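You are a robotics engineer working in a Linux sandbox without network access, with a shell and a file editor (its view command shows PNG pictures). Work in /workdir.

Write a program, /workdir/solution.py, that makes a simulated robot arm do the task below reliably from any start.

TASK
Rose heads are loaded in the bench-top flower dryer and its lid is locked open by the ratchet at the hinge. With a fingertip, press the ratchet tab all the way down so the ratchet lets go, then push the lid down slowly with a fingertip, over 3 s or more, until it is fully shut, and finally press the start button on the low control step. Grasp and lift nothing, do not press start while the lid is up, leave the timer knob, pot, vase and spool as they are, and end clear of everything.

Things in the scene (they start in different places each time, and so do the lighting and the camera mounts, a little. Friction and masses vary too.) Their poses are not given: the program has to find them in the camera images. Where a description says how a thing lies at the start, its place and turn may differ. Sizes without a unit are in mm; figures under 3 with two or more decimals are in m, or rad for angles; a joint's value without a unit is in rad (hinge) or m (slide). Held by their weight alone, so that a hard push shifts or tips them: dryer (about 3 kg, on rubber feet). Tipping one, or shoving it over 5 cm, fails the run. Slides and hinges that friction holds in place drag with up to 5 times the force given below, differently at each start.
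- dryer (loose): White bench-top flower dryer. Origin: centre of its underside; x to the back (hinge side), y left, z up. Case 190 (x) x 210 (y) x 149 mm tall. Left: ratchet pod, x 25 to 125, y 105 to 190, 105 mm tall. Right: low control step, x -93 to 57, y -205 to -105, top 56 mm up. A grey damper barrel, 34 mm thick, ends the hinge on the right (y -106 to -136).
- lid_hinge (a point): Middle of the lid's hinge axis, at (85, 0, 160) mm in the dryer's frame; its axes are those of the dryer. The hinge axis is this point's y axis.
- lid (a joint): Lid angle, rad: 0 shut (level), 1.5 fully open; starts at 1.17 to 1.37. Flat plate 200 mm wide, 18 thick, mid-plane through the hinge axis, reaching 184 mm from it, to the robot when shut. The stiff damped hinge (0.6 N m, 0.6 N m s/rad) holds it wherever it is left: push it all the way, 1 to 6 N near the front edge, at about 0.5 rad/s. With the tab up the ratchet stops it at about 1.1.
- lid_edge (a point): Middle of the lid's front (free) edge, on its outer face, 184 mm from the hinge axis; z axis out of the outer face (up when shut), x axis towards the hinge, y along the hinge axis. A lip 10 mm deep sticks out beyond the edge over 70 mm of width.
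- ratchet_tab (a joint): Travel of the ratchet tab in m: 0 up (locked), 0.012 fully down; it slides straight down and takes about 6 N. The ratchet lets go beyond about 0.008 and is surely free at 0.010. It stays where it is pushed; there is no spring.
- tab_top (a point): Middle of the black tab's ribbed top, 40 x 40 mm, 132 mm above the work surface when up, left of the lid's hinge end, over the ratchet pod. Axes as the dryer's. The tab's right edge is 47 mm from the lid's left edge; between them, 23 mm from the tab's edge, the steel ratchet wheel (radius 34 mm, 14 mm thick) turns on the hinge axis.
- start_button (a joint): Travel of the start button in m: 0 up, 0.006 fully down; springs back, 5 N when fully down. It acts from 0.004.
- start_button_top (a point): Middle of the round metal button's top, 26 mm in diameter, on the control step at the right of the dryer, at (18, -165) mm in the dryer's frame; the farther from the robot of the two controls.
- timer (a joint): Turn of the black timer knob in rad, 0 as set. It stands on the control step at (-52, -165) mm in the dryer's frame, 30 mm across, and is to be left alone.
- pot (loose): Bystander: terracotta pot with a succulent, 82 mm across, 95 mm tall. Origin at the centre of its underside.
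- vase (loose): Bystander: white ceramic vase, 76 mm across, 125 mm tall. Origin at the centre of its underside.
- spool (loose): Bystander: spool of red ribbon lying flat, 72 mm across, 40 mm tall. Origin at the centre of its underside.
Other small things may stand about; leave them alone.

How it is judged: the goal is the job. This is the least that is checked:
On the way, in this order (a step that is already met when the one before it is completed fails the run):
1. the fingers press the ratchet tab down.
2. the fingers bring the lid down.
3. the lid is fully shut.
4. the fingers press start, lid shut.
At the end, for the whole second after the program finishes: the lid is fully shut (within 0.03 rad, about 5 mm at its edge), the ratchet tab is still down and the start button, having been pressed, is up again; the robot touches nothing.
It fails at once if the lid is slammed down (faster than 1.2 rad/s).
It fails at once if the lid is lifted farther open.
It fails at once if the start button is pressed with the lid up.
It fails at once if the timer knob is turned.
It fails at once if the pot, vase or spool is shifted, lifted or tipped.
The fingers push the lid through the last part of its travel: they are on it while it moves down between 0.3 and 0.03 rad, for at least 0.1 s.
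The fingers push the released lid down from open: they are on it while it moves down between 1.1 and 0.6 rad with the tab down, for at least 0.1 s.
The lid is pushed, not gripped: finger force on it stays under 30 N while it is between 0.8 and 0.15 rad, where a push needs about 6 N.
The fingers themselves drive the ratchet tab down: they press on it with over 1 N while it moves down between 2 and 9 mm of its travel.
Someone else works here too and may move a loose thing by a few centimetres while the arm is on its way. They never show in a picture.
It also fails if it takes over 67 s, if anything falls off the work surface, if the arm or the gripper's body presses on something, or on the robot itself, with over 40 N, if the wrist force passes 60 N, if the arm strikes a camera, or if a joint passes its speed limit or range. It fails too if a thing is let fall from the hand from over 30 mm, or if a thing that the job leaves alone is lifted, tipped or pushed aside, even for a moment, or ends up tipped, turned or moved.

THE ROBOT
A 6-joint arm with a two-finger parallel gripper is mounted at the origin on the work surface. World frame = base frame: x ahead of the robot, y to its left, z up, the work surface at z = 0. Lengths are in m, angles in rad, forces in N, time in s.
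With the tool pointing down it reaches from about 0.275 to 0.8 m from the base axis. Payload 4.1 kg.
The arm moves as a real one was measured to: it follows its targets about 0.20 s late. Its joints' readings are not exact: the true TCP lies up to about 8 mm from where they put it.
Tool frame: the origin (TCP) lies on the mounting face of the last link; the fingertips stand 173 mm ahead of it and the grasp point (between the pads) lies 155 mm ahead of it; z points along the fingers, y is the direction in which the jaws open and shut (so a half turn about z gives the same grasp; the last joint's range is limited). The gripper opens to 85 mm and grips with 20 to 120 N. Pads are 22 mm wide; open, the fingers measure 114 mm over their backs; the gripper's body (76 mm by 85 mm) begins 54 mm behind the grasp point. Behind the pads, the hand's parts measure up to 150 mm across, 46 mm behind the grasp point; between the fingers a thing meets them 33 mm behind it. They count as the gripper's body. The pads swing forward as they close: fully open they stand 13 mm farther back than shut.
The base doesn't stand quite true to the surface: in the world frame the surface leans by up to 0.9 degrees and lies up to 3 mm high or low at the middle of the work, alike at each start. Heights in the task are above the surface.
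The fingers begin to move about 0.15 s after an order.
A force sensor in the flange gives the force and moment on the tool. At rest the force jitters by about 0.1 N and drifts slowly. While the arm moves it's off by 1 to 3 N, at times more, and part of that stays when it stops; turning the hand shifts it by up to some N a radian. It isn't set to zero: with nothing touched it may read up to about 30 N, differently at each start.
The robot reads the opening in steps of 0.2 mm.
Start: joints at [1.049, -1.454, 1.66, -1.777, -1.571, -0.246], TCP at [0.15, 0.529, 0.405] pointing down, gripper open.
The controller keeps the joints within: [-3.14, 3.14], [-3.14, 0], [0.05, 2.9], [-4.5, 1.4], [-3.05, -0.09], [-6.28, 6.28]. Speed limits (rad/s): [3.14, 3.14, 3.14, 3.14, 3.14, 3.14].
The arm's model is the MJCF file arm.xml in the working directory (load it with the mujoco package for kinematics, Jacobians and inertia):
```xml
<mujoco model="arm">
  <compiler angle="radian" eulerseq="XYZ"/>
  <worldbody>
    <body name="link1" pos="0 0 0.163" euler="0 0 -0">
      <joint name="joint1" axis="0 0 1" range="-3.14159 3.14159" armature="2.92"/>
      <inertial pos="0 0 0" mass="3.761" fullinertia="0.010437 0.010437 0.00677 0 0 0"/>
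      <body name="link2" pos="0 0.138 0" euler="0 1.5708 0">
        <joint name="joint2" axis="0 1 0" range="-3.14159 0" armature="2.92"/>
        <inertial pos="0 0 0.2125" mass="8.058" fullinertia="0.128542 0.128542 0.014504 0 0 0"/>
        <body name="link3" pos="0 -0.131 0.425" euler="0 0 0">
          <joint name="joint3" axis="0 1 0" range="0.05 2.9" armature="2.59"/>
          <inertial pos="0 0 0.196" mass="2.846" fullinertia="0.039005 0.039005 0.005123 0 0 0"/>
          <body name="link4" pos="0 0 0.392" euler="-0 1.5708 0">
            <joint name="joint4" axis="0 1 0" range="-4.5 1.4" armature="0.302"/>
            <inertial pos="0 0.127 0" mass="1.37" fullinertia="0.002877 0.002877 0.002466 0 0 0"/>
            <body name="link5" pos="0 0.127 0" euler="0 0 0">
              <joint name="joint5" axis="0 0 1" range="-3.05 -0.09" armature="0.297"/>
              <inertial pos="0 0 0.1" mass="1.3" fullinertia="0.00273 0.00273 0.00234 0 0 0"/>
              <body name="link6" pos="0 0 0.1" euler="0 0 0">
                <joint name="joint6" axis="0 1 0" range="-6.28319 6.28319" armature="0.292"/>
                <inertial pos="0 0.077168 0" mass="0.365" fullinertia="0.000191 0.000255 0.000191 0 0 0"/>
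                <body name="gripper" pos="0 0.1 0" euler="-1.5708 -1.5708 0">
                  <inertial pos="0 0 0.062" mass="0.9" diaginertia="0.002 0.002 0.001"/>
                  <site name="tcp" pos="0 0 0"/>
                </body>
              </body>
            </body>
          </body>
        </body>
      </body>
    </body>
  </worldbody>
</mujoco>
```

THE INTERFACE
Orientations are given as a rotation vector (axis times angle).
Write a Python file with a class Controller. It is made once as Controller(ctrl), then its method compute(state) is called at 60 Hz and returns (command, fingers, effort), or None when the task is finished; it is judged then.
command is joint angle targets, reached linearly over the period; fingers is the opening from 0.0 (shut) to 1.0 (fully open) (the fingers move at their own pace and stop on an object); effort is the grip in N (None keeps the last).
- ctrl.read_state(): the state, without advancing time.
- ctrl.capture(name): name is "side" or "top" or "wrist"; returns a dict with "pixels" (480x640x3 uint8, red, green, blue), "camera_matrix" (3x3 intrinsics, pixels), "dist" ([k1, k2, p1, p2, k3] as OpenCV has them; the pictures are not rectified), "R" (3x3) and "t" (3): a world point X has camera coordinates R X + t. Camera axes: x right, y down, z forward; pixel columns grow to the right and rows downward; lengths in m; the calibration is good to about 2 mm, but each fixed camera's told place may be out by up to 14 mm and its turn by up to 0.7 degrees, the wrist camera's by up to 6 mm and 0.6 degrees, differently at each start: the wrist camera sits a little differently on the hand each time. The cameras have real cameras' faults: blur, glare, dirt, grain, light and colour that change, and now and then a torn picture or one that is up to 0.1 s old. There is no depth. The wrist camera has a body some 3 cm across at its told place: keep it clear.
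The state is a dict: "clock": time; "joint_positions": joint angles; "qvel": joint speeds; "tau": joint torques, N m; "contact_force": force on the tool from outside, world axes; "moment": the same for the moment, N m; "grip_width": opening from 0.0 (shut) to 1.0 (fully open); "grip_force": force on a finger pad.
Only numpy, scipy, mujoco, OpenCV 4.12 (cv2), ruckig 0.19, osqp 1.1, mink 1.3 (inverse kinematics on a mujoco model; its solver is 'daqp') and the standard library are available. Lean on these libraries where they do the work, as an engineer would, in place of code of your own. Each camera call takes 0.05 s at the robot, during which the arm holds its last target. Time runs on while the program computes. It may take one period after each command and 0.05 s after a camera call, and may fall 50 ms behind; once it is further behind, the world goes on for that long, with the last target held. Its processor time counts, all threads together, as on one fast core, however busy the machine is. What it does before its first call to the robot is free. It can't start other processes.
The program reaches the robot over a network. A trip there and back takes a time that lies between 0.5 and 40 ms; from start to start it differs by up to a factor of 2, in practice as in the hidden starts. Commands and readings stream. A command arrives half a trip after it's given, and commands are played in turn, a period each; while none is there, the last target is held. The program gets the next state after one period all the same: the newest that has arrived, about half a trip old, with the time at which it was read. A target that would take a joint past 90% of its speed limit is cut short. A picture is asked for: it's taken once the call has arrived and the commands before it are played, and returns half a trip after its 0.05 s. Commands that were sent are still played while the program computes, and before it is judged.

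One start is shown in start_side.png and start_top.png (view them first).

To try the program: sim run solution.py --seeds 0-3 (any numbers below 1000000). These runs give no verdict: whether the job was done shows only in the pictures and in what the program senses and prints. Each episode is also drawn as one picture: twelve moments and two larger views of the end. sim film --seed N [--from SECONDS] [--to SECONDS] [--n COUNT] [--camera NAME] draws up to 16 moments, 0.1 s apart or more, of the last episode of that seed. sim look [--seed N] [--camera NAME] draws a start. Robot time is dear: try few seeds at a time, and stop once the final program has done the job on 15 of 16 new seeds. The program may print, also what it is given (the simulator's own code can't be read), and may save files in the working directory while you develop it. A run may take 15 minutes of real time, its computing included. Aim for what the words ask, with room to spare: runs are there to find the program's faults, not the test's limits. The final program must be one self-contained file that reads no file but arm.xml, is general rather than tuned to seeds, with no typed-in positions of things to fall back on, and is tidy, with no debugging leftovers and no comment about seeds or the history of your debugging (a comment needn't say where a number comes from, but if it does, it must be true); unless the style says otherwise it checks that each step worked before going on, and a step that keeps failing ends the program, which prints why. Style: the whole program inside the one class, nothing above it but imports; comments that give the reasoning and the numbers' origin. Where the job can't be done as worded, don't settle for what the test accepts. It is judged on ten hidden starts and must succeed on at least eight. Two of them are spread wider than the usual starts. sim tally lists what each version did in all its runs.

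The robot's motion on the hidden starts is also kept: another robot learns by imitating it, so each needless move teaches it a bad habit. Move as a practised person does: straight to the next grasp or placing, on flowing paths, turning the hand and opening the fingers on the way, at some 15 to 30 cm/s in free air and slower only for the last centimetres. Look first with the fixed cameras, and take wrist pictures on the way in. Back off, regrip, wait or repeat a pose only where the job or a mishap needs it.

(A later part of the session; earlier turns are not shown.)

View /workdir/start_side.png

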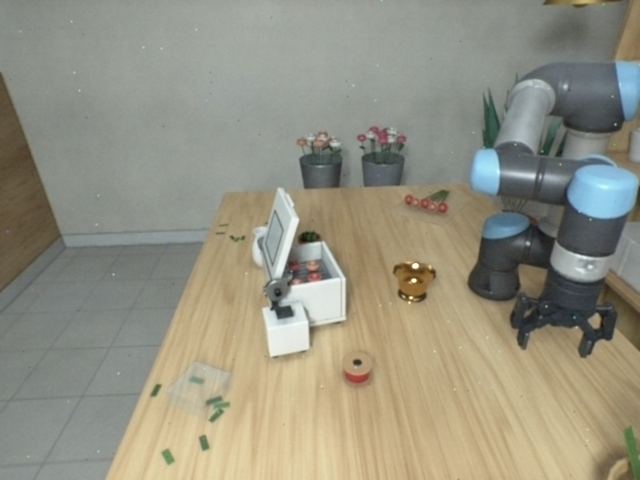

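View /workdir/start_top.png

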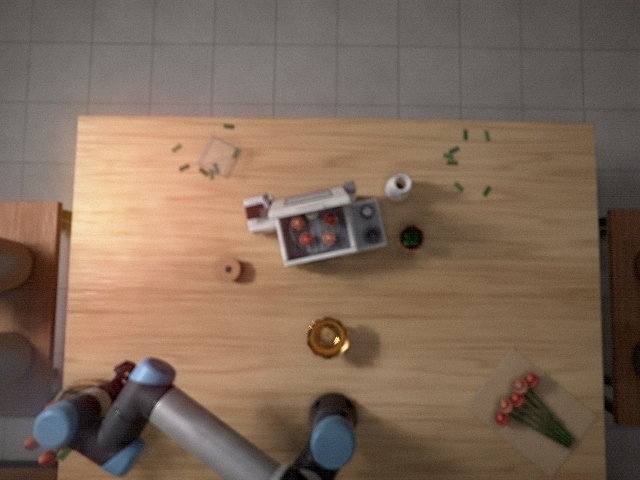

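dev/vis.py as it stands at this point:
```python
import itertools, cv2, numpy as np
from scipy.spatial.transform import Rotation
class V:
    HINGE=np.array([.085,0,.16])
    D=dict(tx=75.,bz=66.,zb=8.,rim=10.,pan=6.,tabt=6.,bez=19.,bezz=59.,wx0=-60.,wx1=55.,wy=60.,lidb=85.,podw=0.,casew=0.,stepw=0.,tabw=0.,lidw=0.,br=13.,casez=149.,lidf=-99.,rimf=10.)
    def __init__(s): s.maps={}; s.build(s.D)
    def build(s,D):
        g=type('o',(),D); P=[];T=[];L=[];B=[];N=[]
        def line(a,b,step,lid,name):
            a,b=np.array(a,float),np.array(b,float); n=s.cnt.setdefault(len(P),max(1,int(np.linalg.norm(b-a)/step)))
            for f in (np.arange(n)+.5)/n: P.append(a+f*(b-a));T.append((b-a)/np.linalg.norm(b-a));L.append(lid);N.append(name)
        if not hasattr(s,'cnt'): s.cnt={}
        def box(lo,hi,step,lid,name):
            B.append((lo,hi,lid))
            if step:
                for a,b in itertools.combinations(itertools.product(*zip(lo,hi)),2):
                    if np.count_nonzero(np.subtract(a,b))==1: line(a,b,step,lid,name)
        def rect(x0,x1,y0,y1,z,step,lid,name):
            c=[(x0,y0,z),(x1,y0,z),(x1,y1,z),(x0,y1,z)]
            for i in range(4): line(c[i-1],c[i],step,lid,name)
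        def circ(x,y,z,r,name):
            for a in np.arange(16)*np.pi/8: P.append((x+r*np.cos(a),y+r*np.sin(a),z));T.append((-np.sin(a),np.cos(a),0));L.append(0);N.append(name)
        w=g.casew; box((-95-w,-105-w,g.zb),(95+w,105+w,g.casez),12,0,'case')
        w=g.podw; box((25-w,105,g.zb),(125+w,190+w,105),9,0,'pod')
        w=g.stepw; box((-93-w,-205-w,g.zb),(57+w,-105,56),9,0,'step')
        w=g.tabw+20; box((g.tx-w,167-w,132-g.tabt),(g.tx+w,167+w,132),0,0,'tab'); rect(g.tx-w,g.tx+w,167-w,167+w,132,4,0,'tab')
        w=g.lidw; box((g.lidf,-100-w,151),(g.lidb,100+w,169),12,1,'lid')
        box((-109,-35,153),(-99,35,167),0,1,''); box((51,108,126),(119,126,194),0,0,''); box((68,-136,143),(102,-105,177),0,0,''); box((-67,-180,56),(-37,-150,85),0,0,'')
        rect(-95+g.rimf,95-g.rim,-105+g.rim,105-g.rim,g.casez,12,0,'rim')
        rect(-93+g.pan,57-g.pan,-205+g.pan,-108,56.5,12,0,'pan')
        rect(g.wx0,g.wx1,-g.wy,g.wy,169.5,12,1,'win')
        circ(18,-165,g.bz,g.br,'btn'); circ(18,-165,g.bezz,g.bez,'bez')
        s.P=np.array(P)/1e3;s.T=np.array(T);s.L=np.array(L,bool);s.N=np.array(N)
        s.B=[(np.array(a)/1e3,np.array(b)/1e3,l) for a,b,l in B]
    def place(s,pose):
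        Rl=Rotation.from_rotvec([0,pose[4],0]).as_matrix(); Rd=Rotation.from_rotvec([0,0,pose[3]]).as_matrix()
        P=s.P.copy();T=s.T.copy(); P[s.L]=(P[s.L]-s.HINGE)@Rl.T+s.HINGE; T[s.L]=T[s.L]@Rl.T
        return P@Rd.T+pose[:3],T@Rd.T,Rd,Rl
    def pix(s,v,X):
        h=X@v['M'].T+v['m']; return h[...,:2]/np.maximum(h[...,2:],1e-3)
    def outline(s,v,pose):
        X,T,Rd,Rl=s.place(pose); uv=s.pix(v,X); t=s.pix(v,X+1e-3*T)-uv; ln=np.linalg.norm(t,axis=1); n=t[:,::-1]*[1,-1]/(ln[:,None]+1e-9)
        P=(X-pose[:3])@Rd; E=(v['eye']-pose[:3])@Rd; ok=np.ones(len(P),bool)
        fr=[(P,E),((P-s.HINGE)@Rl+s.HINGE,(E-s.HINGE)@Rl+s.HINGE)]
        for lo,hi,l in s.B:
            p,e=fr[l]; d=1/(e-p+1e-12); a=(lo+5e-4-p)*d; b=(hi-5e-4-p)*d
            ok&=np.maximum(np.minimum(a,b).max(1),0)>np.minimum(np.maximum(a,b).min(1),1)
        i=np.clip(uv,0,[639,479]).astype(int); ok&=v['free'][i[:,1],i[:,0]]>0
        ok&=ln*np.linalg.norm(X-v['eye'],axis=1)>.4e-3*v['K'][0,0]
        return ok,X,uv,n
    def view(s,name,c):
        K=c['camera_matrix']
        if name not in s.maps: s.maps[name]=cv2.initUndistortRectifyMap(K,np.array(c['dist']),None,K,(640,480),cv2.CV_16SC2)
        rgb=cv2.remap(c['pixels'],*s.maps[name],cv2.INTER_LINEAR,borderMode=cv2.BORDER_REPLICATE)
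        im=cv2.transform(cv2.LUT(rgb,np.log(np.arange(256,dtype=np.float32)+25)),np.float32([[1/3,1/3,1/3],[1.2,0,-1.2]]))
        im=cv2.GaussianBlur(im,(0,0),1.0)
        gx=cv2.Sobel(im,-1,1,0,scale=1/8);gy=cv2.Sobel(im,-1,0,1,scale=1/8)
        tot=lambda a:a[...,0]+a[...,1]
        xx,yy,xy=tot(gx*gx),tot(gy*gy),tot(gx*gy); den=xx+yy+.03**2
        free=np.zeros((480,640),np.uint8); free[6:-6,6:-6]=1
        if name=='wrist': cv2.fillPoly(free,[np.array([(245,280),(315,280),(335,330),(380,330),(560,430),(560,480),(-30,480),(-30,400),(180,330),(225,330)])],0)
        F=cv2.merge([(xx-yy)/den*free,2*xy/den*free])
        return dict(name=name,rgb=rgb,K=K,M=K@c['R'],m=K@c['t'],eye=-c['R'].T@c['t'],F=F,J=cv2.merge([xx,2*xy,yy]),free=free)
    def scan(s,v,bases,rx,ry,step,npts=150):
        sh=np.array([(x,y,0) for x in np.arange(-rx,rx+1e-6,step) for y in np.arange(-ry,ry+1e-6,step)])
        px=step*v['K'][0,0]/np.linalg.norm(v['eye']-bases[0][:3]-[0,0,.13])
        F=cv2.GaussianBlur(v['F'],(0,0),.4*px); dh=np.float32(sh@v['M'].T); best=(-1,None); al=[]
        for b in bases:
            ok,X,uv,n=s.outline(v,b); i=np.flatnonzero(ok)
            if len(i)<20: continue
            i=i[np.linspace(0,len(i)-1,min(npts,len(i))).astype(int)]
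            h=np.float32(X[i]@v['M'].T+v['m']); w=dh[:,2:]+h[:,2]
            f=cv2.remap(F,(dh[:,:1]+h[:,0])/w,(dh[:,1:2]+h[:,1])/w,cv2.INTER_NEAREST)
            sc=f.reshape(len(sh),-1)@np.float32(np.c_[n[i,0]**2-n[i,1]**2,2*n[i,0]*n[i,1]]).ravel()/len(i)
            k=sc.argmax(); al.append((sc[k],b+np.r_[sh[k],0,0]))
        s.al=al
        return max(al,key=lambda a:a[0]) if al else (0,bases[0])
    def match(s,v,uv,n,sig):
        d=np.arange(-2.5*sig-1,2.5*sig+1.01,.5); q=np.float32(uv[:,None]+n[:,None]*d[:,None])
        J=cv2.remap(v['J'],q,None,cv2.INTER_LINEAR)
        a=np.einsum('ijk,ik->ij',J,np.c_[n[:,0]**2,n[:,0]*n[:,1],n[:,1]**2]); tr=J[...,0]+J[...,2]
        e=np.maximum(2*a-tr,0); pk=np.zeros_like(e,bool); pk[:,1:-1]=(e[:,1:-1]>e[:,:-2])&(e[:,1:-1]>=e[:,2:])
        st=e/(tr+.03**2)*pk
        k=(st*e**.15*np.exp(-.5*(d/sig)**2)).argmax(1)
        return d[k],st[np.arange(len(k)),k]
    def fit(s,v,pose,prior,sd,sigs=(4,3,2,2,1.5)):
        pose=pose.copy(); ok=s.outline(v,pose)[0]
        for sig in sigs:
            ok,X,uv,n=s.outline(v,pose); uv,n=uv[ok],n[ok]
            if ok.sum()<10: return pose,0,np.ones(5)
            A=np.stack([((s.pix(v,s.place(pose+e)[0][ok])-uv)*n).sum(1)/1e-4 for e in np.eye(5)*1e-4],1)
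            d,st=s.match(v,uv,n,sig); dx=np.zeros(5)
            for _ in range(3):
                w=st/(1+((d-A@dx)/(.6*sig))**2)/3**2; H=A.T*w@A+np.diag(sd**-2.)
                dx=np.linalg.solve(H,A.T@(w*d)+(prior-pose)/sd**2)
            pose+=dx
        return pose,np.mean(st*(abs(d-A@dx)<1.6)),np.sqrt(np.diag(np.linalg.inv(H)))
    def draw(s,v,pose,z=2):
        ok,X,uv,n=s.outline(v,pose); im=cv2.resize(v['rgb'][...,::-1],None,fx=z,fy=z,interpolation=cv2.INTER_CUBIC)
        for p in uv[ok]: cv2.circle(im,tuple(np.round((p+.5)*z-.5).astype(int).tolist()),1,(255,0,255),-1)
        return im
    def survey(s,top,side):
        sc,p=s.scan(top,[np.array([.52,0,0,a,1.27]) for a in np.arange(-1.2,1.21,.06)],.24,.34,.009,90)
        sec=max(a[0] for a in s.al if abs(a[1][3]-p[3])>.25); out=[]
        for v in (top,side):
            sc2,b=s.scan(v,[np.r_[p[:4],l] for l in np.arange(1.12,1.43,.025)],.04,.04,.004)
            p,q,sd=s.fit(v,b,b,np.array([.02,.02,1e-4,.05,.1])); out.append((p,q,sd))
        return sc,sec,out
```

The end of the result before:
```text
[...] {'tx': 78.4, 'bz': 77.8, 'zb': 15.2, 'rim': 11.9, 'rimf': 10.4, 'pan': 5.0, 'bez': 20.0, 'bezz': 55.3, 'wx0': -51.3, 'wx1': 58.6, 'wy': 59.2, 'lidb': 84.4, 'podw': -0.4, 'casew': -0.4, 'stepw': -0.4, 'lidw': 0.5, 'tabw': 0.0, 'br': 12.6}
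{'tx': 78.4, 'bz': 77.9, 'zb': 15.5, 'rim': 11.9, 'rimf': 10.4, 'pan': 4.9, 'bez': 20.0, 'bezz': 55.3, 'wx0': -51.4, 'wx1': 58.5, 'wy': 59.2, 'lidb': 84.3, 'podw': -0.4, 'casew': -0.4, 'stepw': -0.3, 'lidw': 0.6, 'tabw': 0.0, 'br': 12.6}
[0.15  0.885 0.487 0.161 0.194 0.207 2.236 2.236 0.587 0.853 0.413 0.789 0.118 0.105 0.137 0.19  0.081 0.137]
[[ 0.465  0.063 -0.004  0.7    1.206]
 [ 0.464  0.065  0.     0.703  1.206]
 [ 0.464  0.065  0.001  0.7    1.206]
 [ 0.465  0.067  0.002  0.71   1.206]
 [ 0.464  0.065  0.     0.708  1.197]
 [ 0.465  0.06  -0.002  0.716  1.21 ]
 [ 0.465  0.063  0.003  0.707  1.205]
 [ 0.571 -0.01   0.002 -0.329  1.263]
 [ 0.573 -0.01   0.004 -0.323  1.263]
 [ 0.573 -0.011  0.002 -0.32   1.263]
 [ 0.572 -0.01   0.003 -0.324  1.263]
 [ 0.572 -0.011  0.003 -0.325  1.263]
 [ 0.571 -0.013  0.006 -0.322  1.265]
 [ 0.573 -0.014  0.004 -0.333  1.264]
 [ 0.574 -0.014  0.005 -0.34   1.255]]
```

```bash
cd /workdir; cat > solution.py <<'E'
import itertools

import cv2
import mujoco
import numpy as np
from ruckig import InputParameter, OutputParameter, Ruckig
from scipy.interpolate import BPoly
from scipy.spatial.transform import Rotation


class Controller:
    """Releases the flower dryer's ratchet, shuts its lid and presses start.

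    The shut fingers serve as one fingertip. An edge model of the dryer is
    fitted to the fixed cameras' pictures, then to wrist pictures on the way in
    to each contact. Paths are laid out in the dryer's frame, so they follow it
    if it is moved. Pictures say where to press; the force says how deep.

    A `pose` is the dryer's (x, y, z, yaw, lid angle) in the world. A `hand` is
    the fingertip's place and the hand's tilt (a rotation vector away from
    UPRIGHT), both in the dryer's frame.
    """

    class Failure(Exception):
        """A step did not work; the message says why."""

    DT = 1 / 60

    # The dryer, from the task's description. The tab's x and the button's
    # height are not given there and were measured in wrist pictures.
    HINGE = np.array([0.085, 0.0, 0.160])
    TAB = np.array([0.078, 0.167, 0.132])
    BUTTON = np.array([0.018, -0.165, 0.076])
    TAB_TRAVEL = 0.012
    BUTTON_TRAVEL = 0.006
    LID_HALF_THICKNESS = 0.009

    # The fingertip: its distance from the flange, and half its size along the
    # tool's x (22 mm pads) and y (two shut pads, measured in wrist pictures).
    TIP_LENGTH = 0.173
    TIP_HALF = np.array([0.011, 0.0075])
    # Fingers down, jaws along the dryer's x, camera on its left. The hand's
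    # narrow side then faces the lid at the tab and the case at the button.
    UPRIGHT = np.array([[0.0, 1.0, 0.0], [1.0, 0.0, 0.0], [0.0, 0.0, -1.0]])

    FREE_SPEED = 0.27
    ACCELERATION = 0.6
    TOUCH_SPEED = 0.02
    CREEP_SPEED = 0.006
    LID_RATE = 0.36  # rad/s: even the least open lid (1.17 rad) takes over 3 s
    TOUCH_FORCE = 2.5  # above the sensor's wander in slow, straight motion
    STOP_RISE = 7.0  # this much above a part's own drag means its end stop
    FORCE_LIMIT = 42.0  # above the stiffest tab (30 N), well under the wrist's 60 N
    TRIES = 3

    def __init__(self, ctrl):
        cv2.setNumThreads(1)
        self.ctrl = ctrl
        self.arm = mujoco.MjModel.from_xml_path("arm.xml")
        self.kin = mujoco.MjData(self.arm)
        self.undistort = {}
        self._build_model(tab_depth=0.0)
        self._build_finger_template()
        self.forces = []
        self.speed = 0.0
        self.job = self._job()

    def compute(self, state):
        self.state = state
        self.forces.append(np.asarray(state["contact_force"]))
        try:
            next(self.job)
        except StopIteration:
            return None
        except self.Failure as why:
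            print(f"Stopped: {why}")
            return None
        return self.q, 0.0, 60.0

    # ------------------------------------------------------------------ job

    def _job(self):
        self.q = np.array(self.state["joint_positions"])
        yield  # the first command starts the fingers closing
        yield from self._survey()
        yield from self._release_ratchet()
        yield from self._shut_lid()
        yield from self._press_start()
        yield from self._withdraw(0.14)
        for _ in range(15):  # the arm's lag
            yield
        print("Done: tab down, lid shut, start pressed.")

    def _release_ratchet(self):
        tilt = self._tab_tilt()
        back = -self._hand_axes(tilt)[:, 2]
        ready = self._standoff(self.TAB, tilt, 0.012)
        for _ in range(self.TRIES):
            # The tab shows past the fingers only from nearly above it, so the
            # path comes in high and ends along the fingers' axis.
            height = 0.28 if np.linalg.norm(self.hand[:3] - ready) > 0.2 else 0.04
            via = [ready + height * back, ready + 0.6 * height * back]
            yield from self._approach(via, ready, tilt, self.TAB, self.TOUCH_SPEED)
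            depth = yield from self._press(self.TAB_TRAVEL)
            if depth > 0.010:  # the task's "surely free"
                self._build_model(self.TAB_TRAVEL)
                self._level_on(self.TAB[2] - self.TAB_TRAVEL)
                return
            yield from self._withdraw(0.10)
        raise self.Failure("the ratchet tab does not go all the way down")

    def _shut_lid(self):
        lean = self._lid_lean()
        start = self.pose[4] + 0.10  # 17 mm short of the lid
        ready = self._lid_hand(start, lean)
        normal = np.array([np.sin(start), 0.0, np.cos(start)])
        # Up beside the lid, then in behind its top edge.
        via = [self.hand[:3] - 0.13 * self._hand_axes(self.hand[3:])[:, 2],
               ready[:3] + 0.03 * normal + [0.0, 0.18, 0.03],
               ready[:3] + 0.04 * normal + [0.0, 0.02, 0.0]]
        yield from self._approach(via, ready[:3], ready[3:], self.TAB, 0.04)

        zero = self._force(12)
        angle, drags, drag = start, [], np.inf
        while True:
            push = (self._force() - zero) @ self._turn(self.frame[3]) @ [np.sin(angle), 0, np.cos(angle)]
            gap = self._lowest_point() - self.HINGE[2] - self.LID_HALF_THICKNESS
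            if push > drag + self.STOP_RISE:
                break
            if push > 27.0:  # the task allows 30 N
                yield from self._abandon("the lid is stuck")
            if gap < -0.015:
                yield from self._abandon("the lid's stop was not felt")
            if 0.015 < gap < 0.045:
                drags.append(push)
                drag = np.median(drags)
            # Slow to a creep over the last 15 mm, for a soft landing.
            angle -= self.DT * np.clip(4.0 * (angle - 0.01), self.CREEP_SPEED / 0.16, self.LID_RATE)
            yield from self._step(self._lid_hand(angle, lean))
        self._stop_here()
        if gap > 0.008:
            yield from self._abandon("the lid stopped before it was shut")
        self.pose[4] = 0.0
        self._level_on(self.HINGE[2] + self.LID_HALF_THICKNESS)

    def _press_start(self):
        # Leaning away from the case keeps the camera and the gripper's body
        # over 20 mm from the shut lid.
        tilt = np.array([0.15, 0.0, 0.0])
        back = -self._hand_axes(tilt)[:, 2]
        ready = self._standoff(self.BUTTON, tilt, 0.008)
        for _ in range(self.TRIES):
            via = [self.hand[:3] + [0.0, 0.0, 0.07], ready + 0.20 * back, ready + 0.14 * back]
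            yield from self._approach(via, ready, tilt, self.BUTTON, self.TOUCH_SPEED)
            depth = yield from self._press(self.BUTTON_TRAVEL)
            if depth > 0.002:
                return
            yield from self._withdraw(0.10)
        raise self.Failure("the start button does not give")

    # -------------------------------------------------------------- contact

    def _press(self, travel):
        """Presses straight down to a part's end stop; returns how far it gave."""
        zero = self._force(12)
        floor = self._lowest_point() - 0.035 - travel
        touch, drags, speed = None, [], self.TOUCH_SPEED / 2
        while self._lowest_point() > floor:
            push, height = (self._force() - zero)[2], self._lowest_point()
            if touch is None and push > self.TOUCH_FORCE:
                touch = height
            if touch is not None:
                if touch - height < 0.5 * travel:
                    drags.append(push)
                if push > min(np.median(drags) + self.STOP_RISE + 8, self.FORCE_LIMIT):
                    self._stop_here()
                    return touch - height
                speed = self.CREEP_SPEED
            yield from self._step(self.hand - [0, 0, speed * self.DT, 0, 0, 0])
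        return 0.0

    def _force(self, samples=3):
        return np.mean(self.forces[-samples:], axis=0)

    def _stop_here(self):
        """Takes back the part of the command that the lagging arm has yet to follow."""
        self.hand[2] = self._measured_hand()[2]
        self.speed = 0.0

    def _level_on(self, height):
        """Sets the dryer's height from the fingertip resting on a known face."""
        rise = self._lowest_point() - height
        self.frame[2] += rise
        self.hand[2] -= rise

    def _abandon(self, why):
        self._stop_here()
        yield from self._withdraw(0.06)
        raise self.Failure(why)

    # --------------------------------------------------------------- motion

    def _approach(self, via, goal, tilt, landmark, end_speed):
        """Travels to `goal`, checking the dryer's place by `landmark` on the way."""
        for _ in range(self.TRIES):
            hands = [self.hand, np.r_[via[0], (self.hand[3:] + tilt) / 2]]
            hands += [np.r_[point, tilt] for point in (*via[1:], goal)]
            if (yield from self._travel(hands, end_speed, landmark)):
                return
            # From higher up the camera sees more of the dryer past the fingers.
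            via = [(self.hand[:3] + via[-1]) / 2, via[-1]]
            yield from self._withdraw(0.08)
        raise self.Failure("the wrist camera cannot find the dryer")

    def _withdraw(self, distance):
        back = np.r_[-distance * self._hand_axes(self.hand[3:])[:, 2], 0, 0, 0]
        yield from self._travel([self.hand, self.hand + back], 0.0)

    def _travel(self, hands, end_speed, landmark=None):
        """Follows the Bezier curve with control points `hands`.

        With a landmark, the last 60 mm are entered only while the newest wrist
        pictures agree on the dryer's place; returns False if they never do.
        """
        curve = BPoly(np.array(hands)[:, None], [0, 1])(np.linspace(0, 1, 300))
        # A radian of turn counts as 0.15 m of path.
        steps = np.linalg.norm(np.diff(curve, axis=0) * [1, 1, 1, 0.15, 0.15, 0.15], axis=1)
        arc = np.r_[0, np.cumsum(steps)]
        done, sure, since_look, idle_looks = 0.0, landmark is None, np.inf, 0
        self.last_fix, self.speed = None, 0.0

        def advance(periods):
            nonlocal done
            for _ in range(periods):
                go = sure and self._frame_lag() < 0.008
                left = arc[-1] - done - (0.0 if go else 0.06)
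                allowed = np.sqrt(max(go * end_speed**2 + 2 * self.ACCELERATION * left, 0))
                change = self.ACCELERATION * self.DT
                self.speed = np.clip(min(allowed, self.FREE_SPEED), self.speed - 3 * change, self.speed + change)
                done = min(done + self.speed * self.DT, arc[-1])
            return np.array([np.interp(done, arc, column) for column in curve.T])

        while done < arc[-1] - 1e-4:
            left = arc[-1] - done
            due = since_look >= 10 and (left > 0.012 or not sure)
            if landmark is not None and due and left < 0.22 and self._in_sight(landmark, sure or self.speed > 0):
                # A picture holds the target for about four periods. Running two
                # ahead before it and two after lets the arm's lag smooth it over.
                yield from self._step(advance(3))
                sure = self._look(landmark, wide=idle_looks > 0)
                idle_looks += self.speed == 0 and not sure
                if idle_looks > 4:
                    return False
                since_look = 0
                yield from self._step(advance(3))
            else:
                since_look += 1
                yield from self._step(advance(1))
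        return True

    def _step(self, hand):
        """Sends one command, easing the working frame towards the newest pose."""
        self.easing_in.target_position = self.pose[[0, 1, 3]].tolist()
        self.easing.update(self.easing_in, self.easing_out)
        self.easing_out.pass_to_input(self.easing_in)
        self.frame[[0, 1, 3]] = self.easing_out.new_position
        self.hand = hand
        q = self._inverse(hand, self.q)
        if q is None:
            raise self.Failure("the dryer is out of reach")
        self.q = q
        yield

    def _frame_lag(self):
        """How far the working frame is from the pose, 0.2 m out from the centre."""
        return np.linalg.norm((self.frame - self.pose[:4]) * [1, 1, 0, 0.2])

    # ------------------------------------------------------------- geometry

    @staticmethod
    def _turn(yaw):
        c, s = np.cos(yaw), np.sin(yaw)
        return np.array([[c, -s, 0.0], [s, c, 0.0], [0.0, 0.0, 1.0]])

    @staticmethod
    def _swing(lid):
        c, s = np.cos(lid), np.sin(lid)
        return np.array([[c, 0.0, s], [0.0, 1.0, 0.0], [-s, 0.0, c]])

    def _hand_axes(self, tilt):
        return Rotation.from_rotvec(tilt).as_matrix() @ self.UPRIGHT

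    def _tip_reach(self, tilt, normal=(0, 0, 1)):
        """How far a tilted fingertip's corner leads its middle towards a face."""
        return np.abs(normal @ self._hand_axes(tilt)[:, :2]) @ self.TIP_HALF

    def _standoff(self, point, tilt, gap):
        return point + [0.0, 0.0, gap + self._tip_reach(tilt)]

    def _lowest_point(self):
        hand = self._measured_hand()
        return hand[2] - self._tip_reach(hand[3:])

    def _lid_hand(self, angle, lean):
        """The hand that touches the lid's outer face with the lid at `angle`."""
        swing = self._swing(angle)
        tilt = np.array([0.0, lean * max(angle, 0.0), 0.0])
        # Near the 184 mm edge for leverage. Sliding some 10 mm towards the hinge
        # on the way makes the pad's friction hold the dryer down, not tip it.
        radius = 0.156 + 0.008 * angle
        offset = self.LID_HALF_THICKNESS + self._tip_reach(tilt, swing[:, 2])
        return np.r_[self.HINGE + swing @ [-radius, 0.02, offset], tilt]

    def _lid_lean(self):
        """Hand tilt per radian of lid, so that the fingers' tips meet it first."""
        for lean in (0.25, 0.18, 0.10):
            farthest = self._lid_hand(self.pose[4] + 0.25, lean) + [0, 0.05, 0.01, 0, 0, 0]
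            if self._comfortable(self._inverse(farthest, self.q)):
                return lean
        return 0.0

    def _tab_tilt(self):
        """The least tilt at the tab that keeps the arm 22 mm off the open lid.

        Upright, the wrist joints hang level with the lid's edge, and at some
        yaws of the dryer right over it.
        """
        tilts = itertools.product(np.arange(0, -0.35, -0.1), np.arange(-0.2, 0.45, 0.1), [0.0])
        best, most, q = np.zeros(3), -np.inf, self.q
        for tilt in sorted(tilts, key=np.linalg.norm):
            back = -self._hand_axes(tilt)[:, 2]
            room = np.inf
            for height in (0.06, 0.025, -self.TAB_TRAVEL):
                solved = self._inverse(np.r_[self.TAB + height * back, tilt], q)
                if not self._comfortable(solved):
                    room = -np.inf
                    break
                q = solved
                room = min(room, self._lid_clearance(q))
            if room > most:
                best, most = np.array(tilt), room
            if most > 0.022:
                break
        return best

    @staticmethod
    def _comfortable(q):
        """An elbow bent by 0.55 rad leaves some 30 mm of reach in hand."""
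        return q is not None and q[2] > 0.55

    def _lid_clearance(self, q):
        """Distance from the lid to the forearm and wrist, taken as 45 mm thick rods."""
        self._forward(q)
        rods = (("link3", (0, 0, 0.1), (0, 0, 0.392)), ("link4", (0, -0.02, 0), (0, 0.12, 0)),
                ("link5", (0, 0, -0.02), (0, 0, 0.11)), ("gripper", (0, 0, -0.12), (0, 0, 0.06)))
        points = np.vstack([np.linspace(a, b, 20) @ self.kin.body(name).xmat.reshape(3, 3).T
                            + self.kin.body(name).xpos for name, a, b in rods])
        points = self._to_lid((points - self.frame[:3]) @ self._turn(self.frame[3]), self.pose[4])
        return min(np.linalg.norm(points - np.clip(points, low, high), axis=1).min()
                   for low, high in zip(self.box_low[self.box_on_lid], self.box_high[self.box_on_lid])) - 0.045

    def _to_lid(self, points, lid):
        """Turns points of the dryer's frame as the lid would turn in shutting."""
        return (points - self.HINGE) @ self._swing(lid) + self.HINGE

    def _forward(self, q):
        """The fingertip's place and the tool's axes in the world."""
        self.kin.qpos[:] = q
        mujoco.mj_kinematics(self.arm, self.kin)
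        axes = self.kin.site("tcp").xmat.reshape(3, 3).copy()
        return self.kin.site("tcp").xpos + self.TIP_LENGTH * axes[:, 2], axes

    def _inverse(self, hand, q):
        """Joint angles for `hand` by Newton steps from `q`; None if out of reach."""
        turn = self._turn(self.frame[3])
        goal, goal_axes = self.frame[:3] + turn @ hand[:3], turn @ self._hand_axes(hand[3:])
        jacobian = np.zeros((6, 6))
        for _ in range(20):
            tip, axes = self._forward(q)
            error = np.r_[goal - tip, Rotation.from_matrix(goal_axes @ axes.T).as_rotvec()]
            if np.abs(error).max() < 1e-6:
                return q
            mujoco.mj_comPos(self.arm, self.kin)
            mujoco.mj_jac(self.arm, self.kin, jacobian[:3], jacobian[3:], tip, self.arm.body("gripper").id)
            step = np.linalg.solve(jacobian, error)
            q = np.clip(q + step * min(1.0, 0.4 / np.abs(step).max()), *self.arm.jnt_range.T)
        return None

    def _measured_hand(self):
        tip, axes = self._forward(self.state["joint_positions"])
        turn = self._turn(self.frame[3])
        return np.r_[(tip - self.frame[:3]) @ turn, Rotation.from_matrix(turn.T @ axes @ self.UPRIGHT.T).as_rotvec()]

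    # ------------------------------------------------------------- locating

    def _survey(self):
        """Finds the dryer with the fixed cameras and sets up the working frame."""
        for _ in range(self.TRIES):
            top = self._view("top")
            # The whole of the bench within reach, the dryer facing the robot to 70 degrees.
            bases = [np.array([0.52, 0, 0, yaw, 1.27]) for yaw in np.arange(-1.2, 1.21, 0.06)]
            rough = self._scan(top, bases, (0.24, 0.34), 0.009, 90)
            fits = []
            for view in (top, self._view("side")):
                # The two cameras' told mounts can disagree by some 40 mm.
                bases = [np.r_[rough[:4], lid] for lid in np.arange(1.12, 1.43, 0.025)]
                guess = self._scan(view, bases, (0.04, 0.04), 0.004)
                pose, matched = self._fit(view, guess, (0.02, 0.02, 1e-4, 0.05, 0.1))
                if np.nanmean(matched) > 0.35:
                    fits.append(pose)
            if len(fits) == 2 and abs(fits[0][4] - fits[1][4]) < 0.1:
                break
            yield
        if not fits:
            raise self.Failure("the fixed cameras cannot find the dryer")
        self.pose = np.mean(fits, axis=0)
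        self.frame = self.pose[:4].copy()
        self.hand = self._measured_hand()
        self.easing, self.easing_in, self.easing_out = Ruckig(3, self.DT), InputParameter(3), OutputParameter(3)
        self.easing_in.current_position = self.pose[[0, 1, 3]].tolist()
        self.easing_in.max_velocity = [0.12, 0.12, 0.4]
        self.easing_in.max_acceleration = [0.5, 0.5, 1.5]
        self.easing_in.max_jerk = [5.0, 5.0, 15.0]
        # With the arm at rest, one wrist picture tells the camera's mount.
        self.wrist = self.ctrl.capture("wrist")
        tip, axes = self._forward(self.state["joint_positions"])
        self.tool_to_camera = self.wrist["R"] @ axes
        self.tip_in_camera = self.wrist["R"] @ tip + self.wrist["t"]

    def _in_sight(self, landmark, moving):
        """Whether a wrist picture taken now should show `landmark` above the fingers."""
        hand = self._measured_hand()
        point = self.tip_in_camera + self.tool_to_camera @ ((landmark - hand[:3]) @ self._hand_axes(hand[3:]))
        _, row, depth = self.wrist["camera_matrix"] @ point
        return not moving or 10 < row / depth < 290

    def _look(self, landmark, wide):
        """Takes a wrist picture; True if it bears out the one before.

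        A picture may be torn or stale, so the pose changes only when two in a
        row put the landmark within 5 mm of each other.
        """
        view = self._view("wrist")
        span, turns = (0.08, 7) if wide else (0.048, 2)
        bases = [self.pose + [0, 0, 0, 0.045 * k, 0] for k in range(-turns, turns + 1)]
        guess = self._scan(view, bases, (span, span), 0.004)
        pose, matched = self._fit(view, guess, (0.02, 0.02, 0.004, 0.02, 0.02))
        near = matched[np.linalg.norm(self.points - landmark, axis=1) < 0.033]
        if np.isfinite(near).sum() < 8 or np.nanmean(near) < 0.4:
            return False
        before, self.last_fix = self.last_fix, (pose[:3] + self._turn(pose[3]) @ landmark)[:2]
        if before is None or np.linalg.norm(self.last_fix - before) > 0.005:
            return False
        self.pose = pose
        return True

    # --------------------------------------------------------------- vision

    def _build_model(self, tab_depth):
        """Points along the dryer's edges, and the boxes that can hide them.

        In mm, lid shut. The underside, rim, panel, bezel and window were
        measured in wrist pictures; the rest is from the task's description.
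        """
        samples, boxes = [], []

        def line(a, b, spacing, on_lid=False):
            a, b = np.array(a, float), np.array(b, float)
            length = np.linalg.norm(b - a)
            count = max(1, int(length / spacing))
            samples.extend((a + (k + 0.5) / count * (b - a), (b - a) / length, on_lid) for k in range(count))

        def box(low, high, spacing=None, on_lid=False):
            boxes.append((low, high, on_lid))
            for a, b in itertools.combinations(itertools.product(*zip(low, high)), 2):
                if spacing and np.count_nonzero(np.subtract(a, b)) == 1:
                    line(a, b, spacing, on_lid)

        def rectangle(x0, x1, y0, y1, z, spacing, on_lid=False):
            corners = [(x0, y0, z), (x1, y0, z), (x1, y1, z), (x0, y1, z)]
            for k in range(4):
                line(corners[k - 1], corners[k], spacing, on_lid)

        def circle(x, y, z, radius):
            for a in np.arange(20) * np.pi / 10:
                samples.append(((x + radius * np.cos(a), y + radius * np.sin(a), z), (-np.sin(a), np.cos(a), 0), False))

        box((-95, -105, 13), (95, 105, 149), 12)  # case
        box((25, 105, 13), (125, 190, 105), 9)  # pod
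        box((-93, -205, 13), (57, -105, 56), 9)  # control step
        box((-99, -100, 151), (84, 100, 169), 12, on_lid=True)  # lid
        box((-109, -35, 153), (-99, 35, 167), on_lid=True)  # lip
        box((51, 108, 126), (119, 126, 194))  # ratchet wheel
        box((68, -136, 143), (102, -105, 177))  # damper
        box((-67, -180, 56), (-37, -150, 85))  # timer knob
        x, y, z = 1000 * (self.TAB - [0, 0, tab_depth])
        box((x - 20, y - 20, z - 6), (x + 20, y + 20, z))
        rectangle(x - 20, x + 20, y - 20, y + 20, z, 4)
        rectangle(-84.5, 83.5, -93.5, 93.5, 149, 12)  # inner rim
        rectangle(-88, 52, -200, -108, 56.5, 12)  # grey panel
        rectangle(-51, 58.5, -59, 59, 169.5, 12, on_lid=True)  # window
        x, y, z = 1000 * self.BUTTON
        circle(x, y, z, 13)
        circle(x, y, 57, 20)  # bezel
        points, self.tangents, self.on_lid = map(np.array, zip(*samples))
        low, high, self.box_on_lid = map(np.array, zip(*boxes))
        self.points, self.box_low, self.box_high = points / 1000, low / 1000, high / 1000

    def _build_finger_template(self):
        """The shut fingers' edges in the wrist picture.

        Measured in pixels from the middle of the pads' near end, which lies at
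        (45, 5) in the template.
        """
        self.finger_template = np.zeros((55, 90, 2), np.float32)
        self.finger_score = 0.0
        for x0, y0, x1, y1 in ((-15, 0, 15, 0), (-15, 0, -25, 41), (15, 0, 11, 41), (-25, 41, 11, 41),
                               (-28, 11, -18, 11), (17, 11, 30, 11), (-31, 14, -39, 41), (32, 15, 33, 41)):
            double = 2 * np.arctan2(x1 - x0, y0 - y1)
            cv2.line(self.finger_template, (x0 + 45, y0 + 5), (x1 + 45, y1 + 5), (np.cos(double), np.sin(double)))

    def _view(self, name):
        """Takes a picture and turns it into a pinhole camera's map of edges."""
        shot = self.ctrl.capture(name)
        intrinsics = shot["camera_matrix"]
        if name not in self.undistort:
            self.undistort[name] = cv2.initUndistortRectifyMap(
                intrinsics, np.array(shot["dist"]), None, intrinsics, (640, 480), cv2.CV_16SC2)
        rgb = cv2.remap(shot["pixels"], *self.undistort[name], cv2.INTER_LINEAR, borderMode=cv2.BORDER_REPLICATE)
        # Logarithms make contrast independent of the light. Red over blue still
        # tells the white case from the wood where both are overexposed.
        logs = cv2.LUT(rgb, np.log(np.arange(256, dtype=np.float32) + 25))
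        xx = xy = yy = 0
        for weights in ([1 / 3, 1 / 3, 1 / 3], [1.2, 0, -1.2]):
            channel = cv2.GaussianBlur(cv2.transform(logs, np.float32([weights])), (7, 7), 1.0)
            gx, gy = cv2.Sobel(channel, -1, 1, 0, scale=1 / 8), cv2.Sobel(channel, -1, 0, 1, scale=1 / 8)
            xx, xy, yy = xx + gx * gx, xy + gx * gy, yy + gy * gy
        # Each pixel's edge direction as a doubled angle, so polarity drops out.
        # Slopes under 0.03 a pixel (wood grain, noise) count for little.
        energy = xx + yy + 0.03**2
        field = cv2.merge([(xx - yy) / energy, 2 * xy / energy])
        usable = np.zeros((480, 640), np.uint8)
        usable[6:-6, 6:-6] = 1
        rotation, shift = shot["R"], shot["t"]
        if name == "wrist":
            tip, correction = self._find_fingertip(field, intrinsics)
            shift = shift + correction
            gripper = [(-22, -5), (22, -5), (38, 8), (42, 40), (85, 40), (290, 150), (290, 250),
                       (-330, 250), (-330, 140), (-90, 40), (-48, 40), (-36, 8)]
            cv2.fillPoly(usable, [np.int32(tip + gripper)], 0)
        return {"matrix": intrinsics @ rotation, "offset": intrinsics @ shift, "eye": -rotation.T @ shift,
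                "focal": intrinsics[0, 0], "usable": usable, "energy": energy,
                "field": cv2.copyTo(field, usable)}

    def _find_fingertip(self, field, intrinsics):
        """The fingertip's pixel, and the camera shift that explains it.

        The mount is out by up to 6 mm, a quarter of the button's width. The
        fingers keep their place from picture to picture while the scene does
        not, so the matches are summed.
        """
        point = self.tip_in_camera + self.tool_to_camera[:, 0] * self.TIP_HALF[0]
        told = (intrinsics @ point)[:2] / point[2]
        u, v = np.int32(told) - 22  # the mount's error is under 22 pixels
        patch = field[v - 5:v + 94, u - 45:u + 89]
        self.finger_score = self.finger_score + cv2.matchTemplate(patch, self.finger_template, cv2.TM_CCORR)
        seen = np.add((u, v), cv2.minMaxLoc(self.finger_score)[3])
        return seen, np.r_[(seen - told) * point[2] / intrinsics[0, 0], 0.0]

    @staticmethod
    def _project(view, points):
        image = points @ view["matrix"].T + view["offset"]
        return image[:, :2] / np.maximum(image[:, 2:], 1e-3)

    def _place(self, pose):
        """The model's points and tangents in the world."""
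        points, tangents = self.points.copy(), self.tangents.copy()
        points[self.on_lid] = self._to_lid(points[self.on_lid], -pose[4])
        tangents[self.on_lid] = tangents[self.on_lid] @ self._swing(-pose[4])
        turn = self._turn(pose[3])
        return points @ turn.T + pose[:3], tangents @ turn.T

    def _outline(self, view, pose):
        """Indices of the model's visible points, and their edges' normals in the picture."""
        points, tangents = self._place(pose)
        pixels = self._project(view, points)
        along = self._project(view, points + 1e-3 * tangents) - pixels
        length = np.linalg.norm(along, axis=1)
        column, row = np.clip(pixels, 0, (639, 479)).astype(int).T
        # An edge seen nearly end-on has no direction to speak of.
        broadside = length * np.linalg.norm(points - view["eye"], axis=1) > 0.4e-3 * view["focal"]
        index = np.flatnonzero((view["usable"][row, column] > 0) & broadside)
        # Slab test of each line of sight against each box, shrunk so as not to hide its own edges.
        rays = (np.vstack([points[index], view["eye"]]) - pose[:3]) @ self._turn(pose[3])
        rays = np.where(self.box_on_lid[:, None, None], self._to_lid(rays, pose[4]), rays)
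        start, span = rays[:, :-1], rays[:, -1:] - rays[:, :-1] + 1e-12
        a, b = (self.box_low[:, None] + 5e-4 - start) / span, (self.box_high[:, None] - 5e-4 - start) / span
        hidden = np.maximum(np.minimum(a, b).max(2), 0) < np.minimum(np.maximum(a, b).min(2), 1)
        index = index[~hidden.any(0)]
        return index, along[index, ::-1] * [1, -1] / length[index, None]

    @staticmethod
    def _doubled(normals):
        x, y = normals.T
        return np.c_[x * x - y * y, 2 * x * y].astype(np.float32)

    def _scan(self, view, bases, spans, spacing, count=130):
        """Slides each base pose over a grid on the bench; returns the best match."""
        x, y = np.meshgrid(*(np.arange(-span, span + 1e-6, spacing) for span in spans))
        shifts = np.c_[x.ravel(), y.ravel(), np.zeros(x.size)]
        moves = np.float32(shifts @ view["matrix"].T)
        # Blurring by part of a grid step keeps an edge from falling between two.
        distance = np.linalg.norm(view["eye"] - bases[0][:3] - [0, 0, self.TAB[2]])
        field = cv2.GaussianBlur(view["field"], (0, 0), 0.4 * spacing * view["focal"] / distance)
        best, most = bases[0], -np.inf
        for base in bases:
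            index, normals = self._outline(view, base)
            if len(index) < 20:
                continue
            some = np.linspace(0, len(index) - 1, min(count, len(index))).astype(int)
            image = np.float32(self._place(base)[0][index[some]] @ view["matrix"].T + view["offset"])
            u, v, depth = (moves[:, k, None] + image[:, k] for k in range(3))
            found = cv2.remap(field, u / depth, v / depth, cv2.INTER_NEAREST).reshape(len(shifts), -1)
            scores = np.einsum("ij,j->i", found, self._doubled(normals[some]).ravel()) / len(some)
            if scores.max() > most:
                best, most = base + np.r_[shifts[scores.argmax()], 0, 0], scores.max()
        return best

    def _fit(self, view, guess, spread):
        """Pulls the model onto the nearest edges, held to `guess` within `spread`.

        Returns the pose and each model point's match, 0 to 1 (nan if unseen).
        """
        pose, stiffness = guess.copy(), np.array(spread) ** -2.0
        matched = np.full(len(self.points), np.nan)
        index, normals = self._outline(view, pose)
        if len(index) < 20:
            return pose, matched

        def across(trial):
            return (self._project(view, self._place(trial)[0][index]) * normals).sum(1)

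        jacobian = np.stack([across(pose + nudge) - across(pose) for nudge in 1e-4 * np.eye(5)], 1) / 1e-4
        for reach in (4.0, 3.0, 2.0, 1.5):  # pixels
            offsets = np.arange(-2.5 * reach - 1, 2.5 * reach + 1.01, 0.5)
            pixels = self._project(view, self._place(pose)[0][index])
            probes = np.float32(pixels[:, None] + normals[:, None] * offsets[:, None])
            field = cv2.remap(view["field"], probes, None, cv2.INTER_LINEAR)
            aligned = np.maximum(np.einsum("ijk,ik->ij", field, self._doubled(normals)), 0)
            strength = aligned * cv2.remap(view["energy"], probes, None, cv2.INTER_LINEAR)
            aligned *= (strength > np.roll(strength, 1, 1)) & (strength >= np.roll(strength, -1, 1))
            pick = (aligned * strength**0.15 * np.exp(-0.5 * (offsets / reach) ** 2)).argmax(1)
            miss, quality = offsets[pick], aligned[np.arange(len(pick)), pick]
            step = np.zeros(5)
            for _ in range(3):
                # Cauchy weights; 3 pixels of noise a point, as neighbours err together.
                weight = quality / (1 + ((miss - jacobian @ step) / (0.6 * reach)) ** 2) / 3.0**2
                step = np.linalg.solve((jacobian.T * weight) @ jacobian + np.diag(stiffness),
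                                       jacobian.T @ (weight * miss) + stiffness * (guess - pose))
            pose += step
        matched[index] = quality * (np.abs(miss - jacobian @ step) < 1.6)
        return pose, matched
E
cat > dev/logger.py <<'E'

import pickle as _pk, time as _tm
_B=Controller
class Controller(_B):
    def __init__(s,c):
        s.log=[];s.pics=[];s.ev=[]
        class W:
            def capture(_,n):
                r=c.capture(n); s.pics.append(dict(name=n,shot=r,t=s.state['clock'])); return r
        _B.__init__(s,W())
    def _fit(s,v,g,sp):
        r=_B._fit(s,v,g,sp); s.pics[-1].setdefault('fits',[]).append((g,r[0].copy(),r[1])); return r
    def _look(s,l,wide):
        p=s.pose.copy();t=_tm.process_time(); r=_B._look(s,l,wide); s.pics[-1].update(ok=r,lm=l,prior=p,cpu=_tm.process_time()-t,hand=s._measured_hand(),fs=cv2.minMaxLoc(s.finger_score)[3]); return r
    def _press(s,*a):
        t=s.state['clock']; r=yield from _B._press(s,*a); s.ev.append(('press',t,s.state['clock'],r)); return r
    def _level_on(s,h):
        _B._level_on(s,h); s.ev.append(('level',s.state['clock'],s.frame[2],s.pose[2]))
    def compute(s,st):
        r=_B.compute(s,st)
        if hasattr(s,'hand'): s.log.append(dict(st=st,q=s.q.copy(),hand=s.hand.copy(),meas=s._measured_hand(),frame=s.frame.copy(),pose=s.pose.copy(),low=s._lowest_point(),tip=s._forward(st['joint_positions'])[0]))
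        if r is None:
            f='/workdir/data/r_%d.pkl'%(_tm.time_ns()//1000); _pk.dump((s.log,s.pics,s.ev),open(f,'wb')); print(f, np.round(s.log[0]['pose'],3) if s.log else '')
            for e in s.ev: print(e[0],np.round(e[1:],4))
        return r
E
cat > dev/off.py <<'E'
# dry run of the paths against a kinematic stand-in: clearances, reach, speeds
import sys;sys.path.insert(0,'.');sys.path.insert(0,'dev')
import numpy as np,itertools
from solution import Controller as B
from ruckig import *
class C(B):
    def _survey(s):
        s.pose=s.true.copy(); s.frame=s.pose[:4].copy(); s.hand=s._measured_hand()
        s.easing, s.easing_in, s.easing_out = Ruckig(3, s.DT), InputParameter(3), OutputParameter(3)
        s.easing_in.current_position = s.pose[[0, 1, 3]].tolist();s.easing_in.max_velocity=s.easing_in.max_acceleration=s.easing_in.max_jerk=[1,1,1]
        yield
    def _in_sight(s,*a): return True
    def _look(s,*a,**k): return True
# hand: (point in tool frame, radius)
H=np.array([(0,0,z,.043) for z in np.arange(-.1,.06,.02)]+[(.076,.015,.031,.017)]+[(x,y*w,z,.008) for x in(-.012,.012) for y in (-1,1) for w,z in ((.06,.065),(.06,.08),(.045,.098),(.028,.118),(.03,.09))])
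def run(true):
    c=C(None);c.true=np.array(true);q=np.array([1.049,-1.454,1.66,-1.777,-1.571,-.246]);a=q.copy();b=q.copy();Q=[q]*4;lid=true[4];F=np.zeros(3);out=dict(arm=9,hand=9,tip=9,el=9,qd=0);t=0
    while True:
        r=c.compute(dict(clock=t,joint_positions=b.copy(),contact_force=F));t+=1/60
        if r is None: break
        Q.append(r[0]);a=a+(Q[-4]-a)*.154;b0=b;b=b+(a-b)*.28;out['qd']=max(out['qd'],abs(b-b0).max()*60);out['el']=min(out['el'],b[2]);F=np.zeros(3)
        if not hasattr(c,'hand'): continue
        tip,ax=c._forward(b);T=c._turn(true[3]);p=(tip-true[:3])@T;low=p[2]-c._tip_reach(c._measured_hand()[3:])
        if np.linalg.norm((p-c.TAB)[:2])<.02 and low<.132: F=np.array([0,0,min(6,(.132-low)*2e4)+max(0,.12-low)*2e4])
        if np.linalg.norm((p-c.BUTTON)[:2])<.02 and low<c.BUTTON[2]: F=np.array([0,0,(c.BUTTON[2]-low)*830+max(0,c.BUTTON[2]-.006-low)*2e4])
        l=c._to_lid(p,lid);n=c._swing(lid)[:,2];pen=.169+c._tip_reach(c._measured_hand()[3:],n)-l[2]
        on=abs(p[1]-.02)<.015 and -.1<l[0] and pen>-.02
        if on and pen>0:
            lid=max(0,lid-pen/.16);F=T@n*(4+(pen*2e4 if lid==0 else 0))
        P=(H[:,:3]@ax.T+tip-.173*ax[:,2]-true[:3])@T
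        def dist(P): return np.min([np.linalg.norm((X:=c._to_lid(P,lid) if o else P)-np.clip(X,lo,hi),axis=-1) for k,(lo,hi,o) in enumerate(zip(c.box_low,c.box_high,c.box_on_lid)) if k not in(1,2,8)],0)
        out['hand']=min(out['hand'],(dist(P)-H[:,3]).min())
        if not on and abs(p[1]-.02)>.03: out['tip']=min(out['tip'],dist(p)-.012)
        k=c.pose[4];c.pose[4]=lid;out['arm']=min(out['arm'],c._lid_clearance(b));c.pose[4]=k
    print(true,round(t,1),{k:round(float(v),3) for k,v in out.items()})
if __name__=='__main__':
  for tr in [(.5,0,0,0,1.27),(.58,.12,0,-.45,1.37),(.62,.15,0,-.7,1.37),(.62,-.15,0,.7,1.17),(.42,.15,0,.75,1.37),(.4,-.17,0,-.75,1.37),(.4,-.17,0,.75,1.17),(.42,.17,0,-.3,1.17),(.55,0,0,-.2,1.37),(.65,.0,0,0,1.37)]: run(tr)
E
python dev/off.py | grep -v Done
```

```text
(0.5, 0, 0, 0, 1.27) 22.9 {'arm': 0.033, 'hand': 0.021, 'tip': 0.027, 'el': 0.945, 'qd': 1.888}
(0.58, 0.12, 0, -0.45, 1.37) 23.4 {'arm': 0.018, 'hand': 0.021, 'tip': 0.029, 'el': 0.506, 'qd': 1.34}
Stopped: the dryer is out of reach
(0.62, 0.15, 0, -0.7, 1.37) 10.9 {'arm': 0.0, 'hand': 0.027, 'tip': 0.029, 'el': 0.409, 'qd': 1.72}
(0.62, -0.15, 0, 0.7, 1.17) 23.0 {'arm': 0.023, 'hand': 0.021, 'tip': 0.027, 'el': 0.386, 'qd': 1.812}
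(0.42, 0.15, 0, 0.75, 1.37) 22.3 {'arm': 0.022, 'hand': 0.021, 'tip': 0.027, 'el': 1.17, 'qd': 1.805}
(0.4, -0.17, 0, -0.75, 1.37) 24.3 {'arm': 0.026, 'hand': 0.021, 'tip': 0.028, 'el': 1.005, 'qd': 1.04}
(0.4, -0.17, 0, 0.75, 1.17) 22.9 {'arm': 0.023, 'hand': 0.021, 'tip': 0.027, 'el': 1.366, 'qd': 1.747}
(0.42, 0.17, 0, -0.3, 1.17) 25.9 {'arm': 0.022, 'hand': 0.021, 'tip': 0.028, 'el': 1.106, 'qd': 1.225}
(0.55, 0, 0, -0.2, 1.37) 23.6 {'arm': 0.022, 'hand': 0.021, 'tip': 0.027, 'el': 0.873, 'qd': 1.618}
(0.65, 0.0, 0, 0, 1.37) 23.7 {'arm': 0.033, 'hand': 0.021, 'tip': 0.028, 'el': 0.612, 'qd': 1.389}
```

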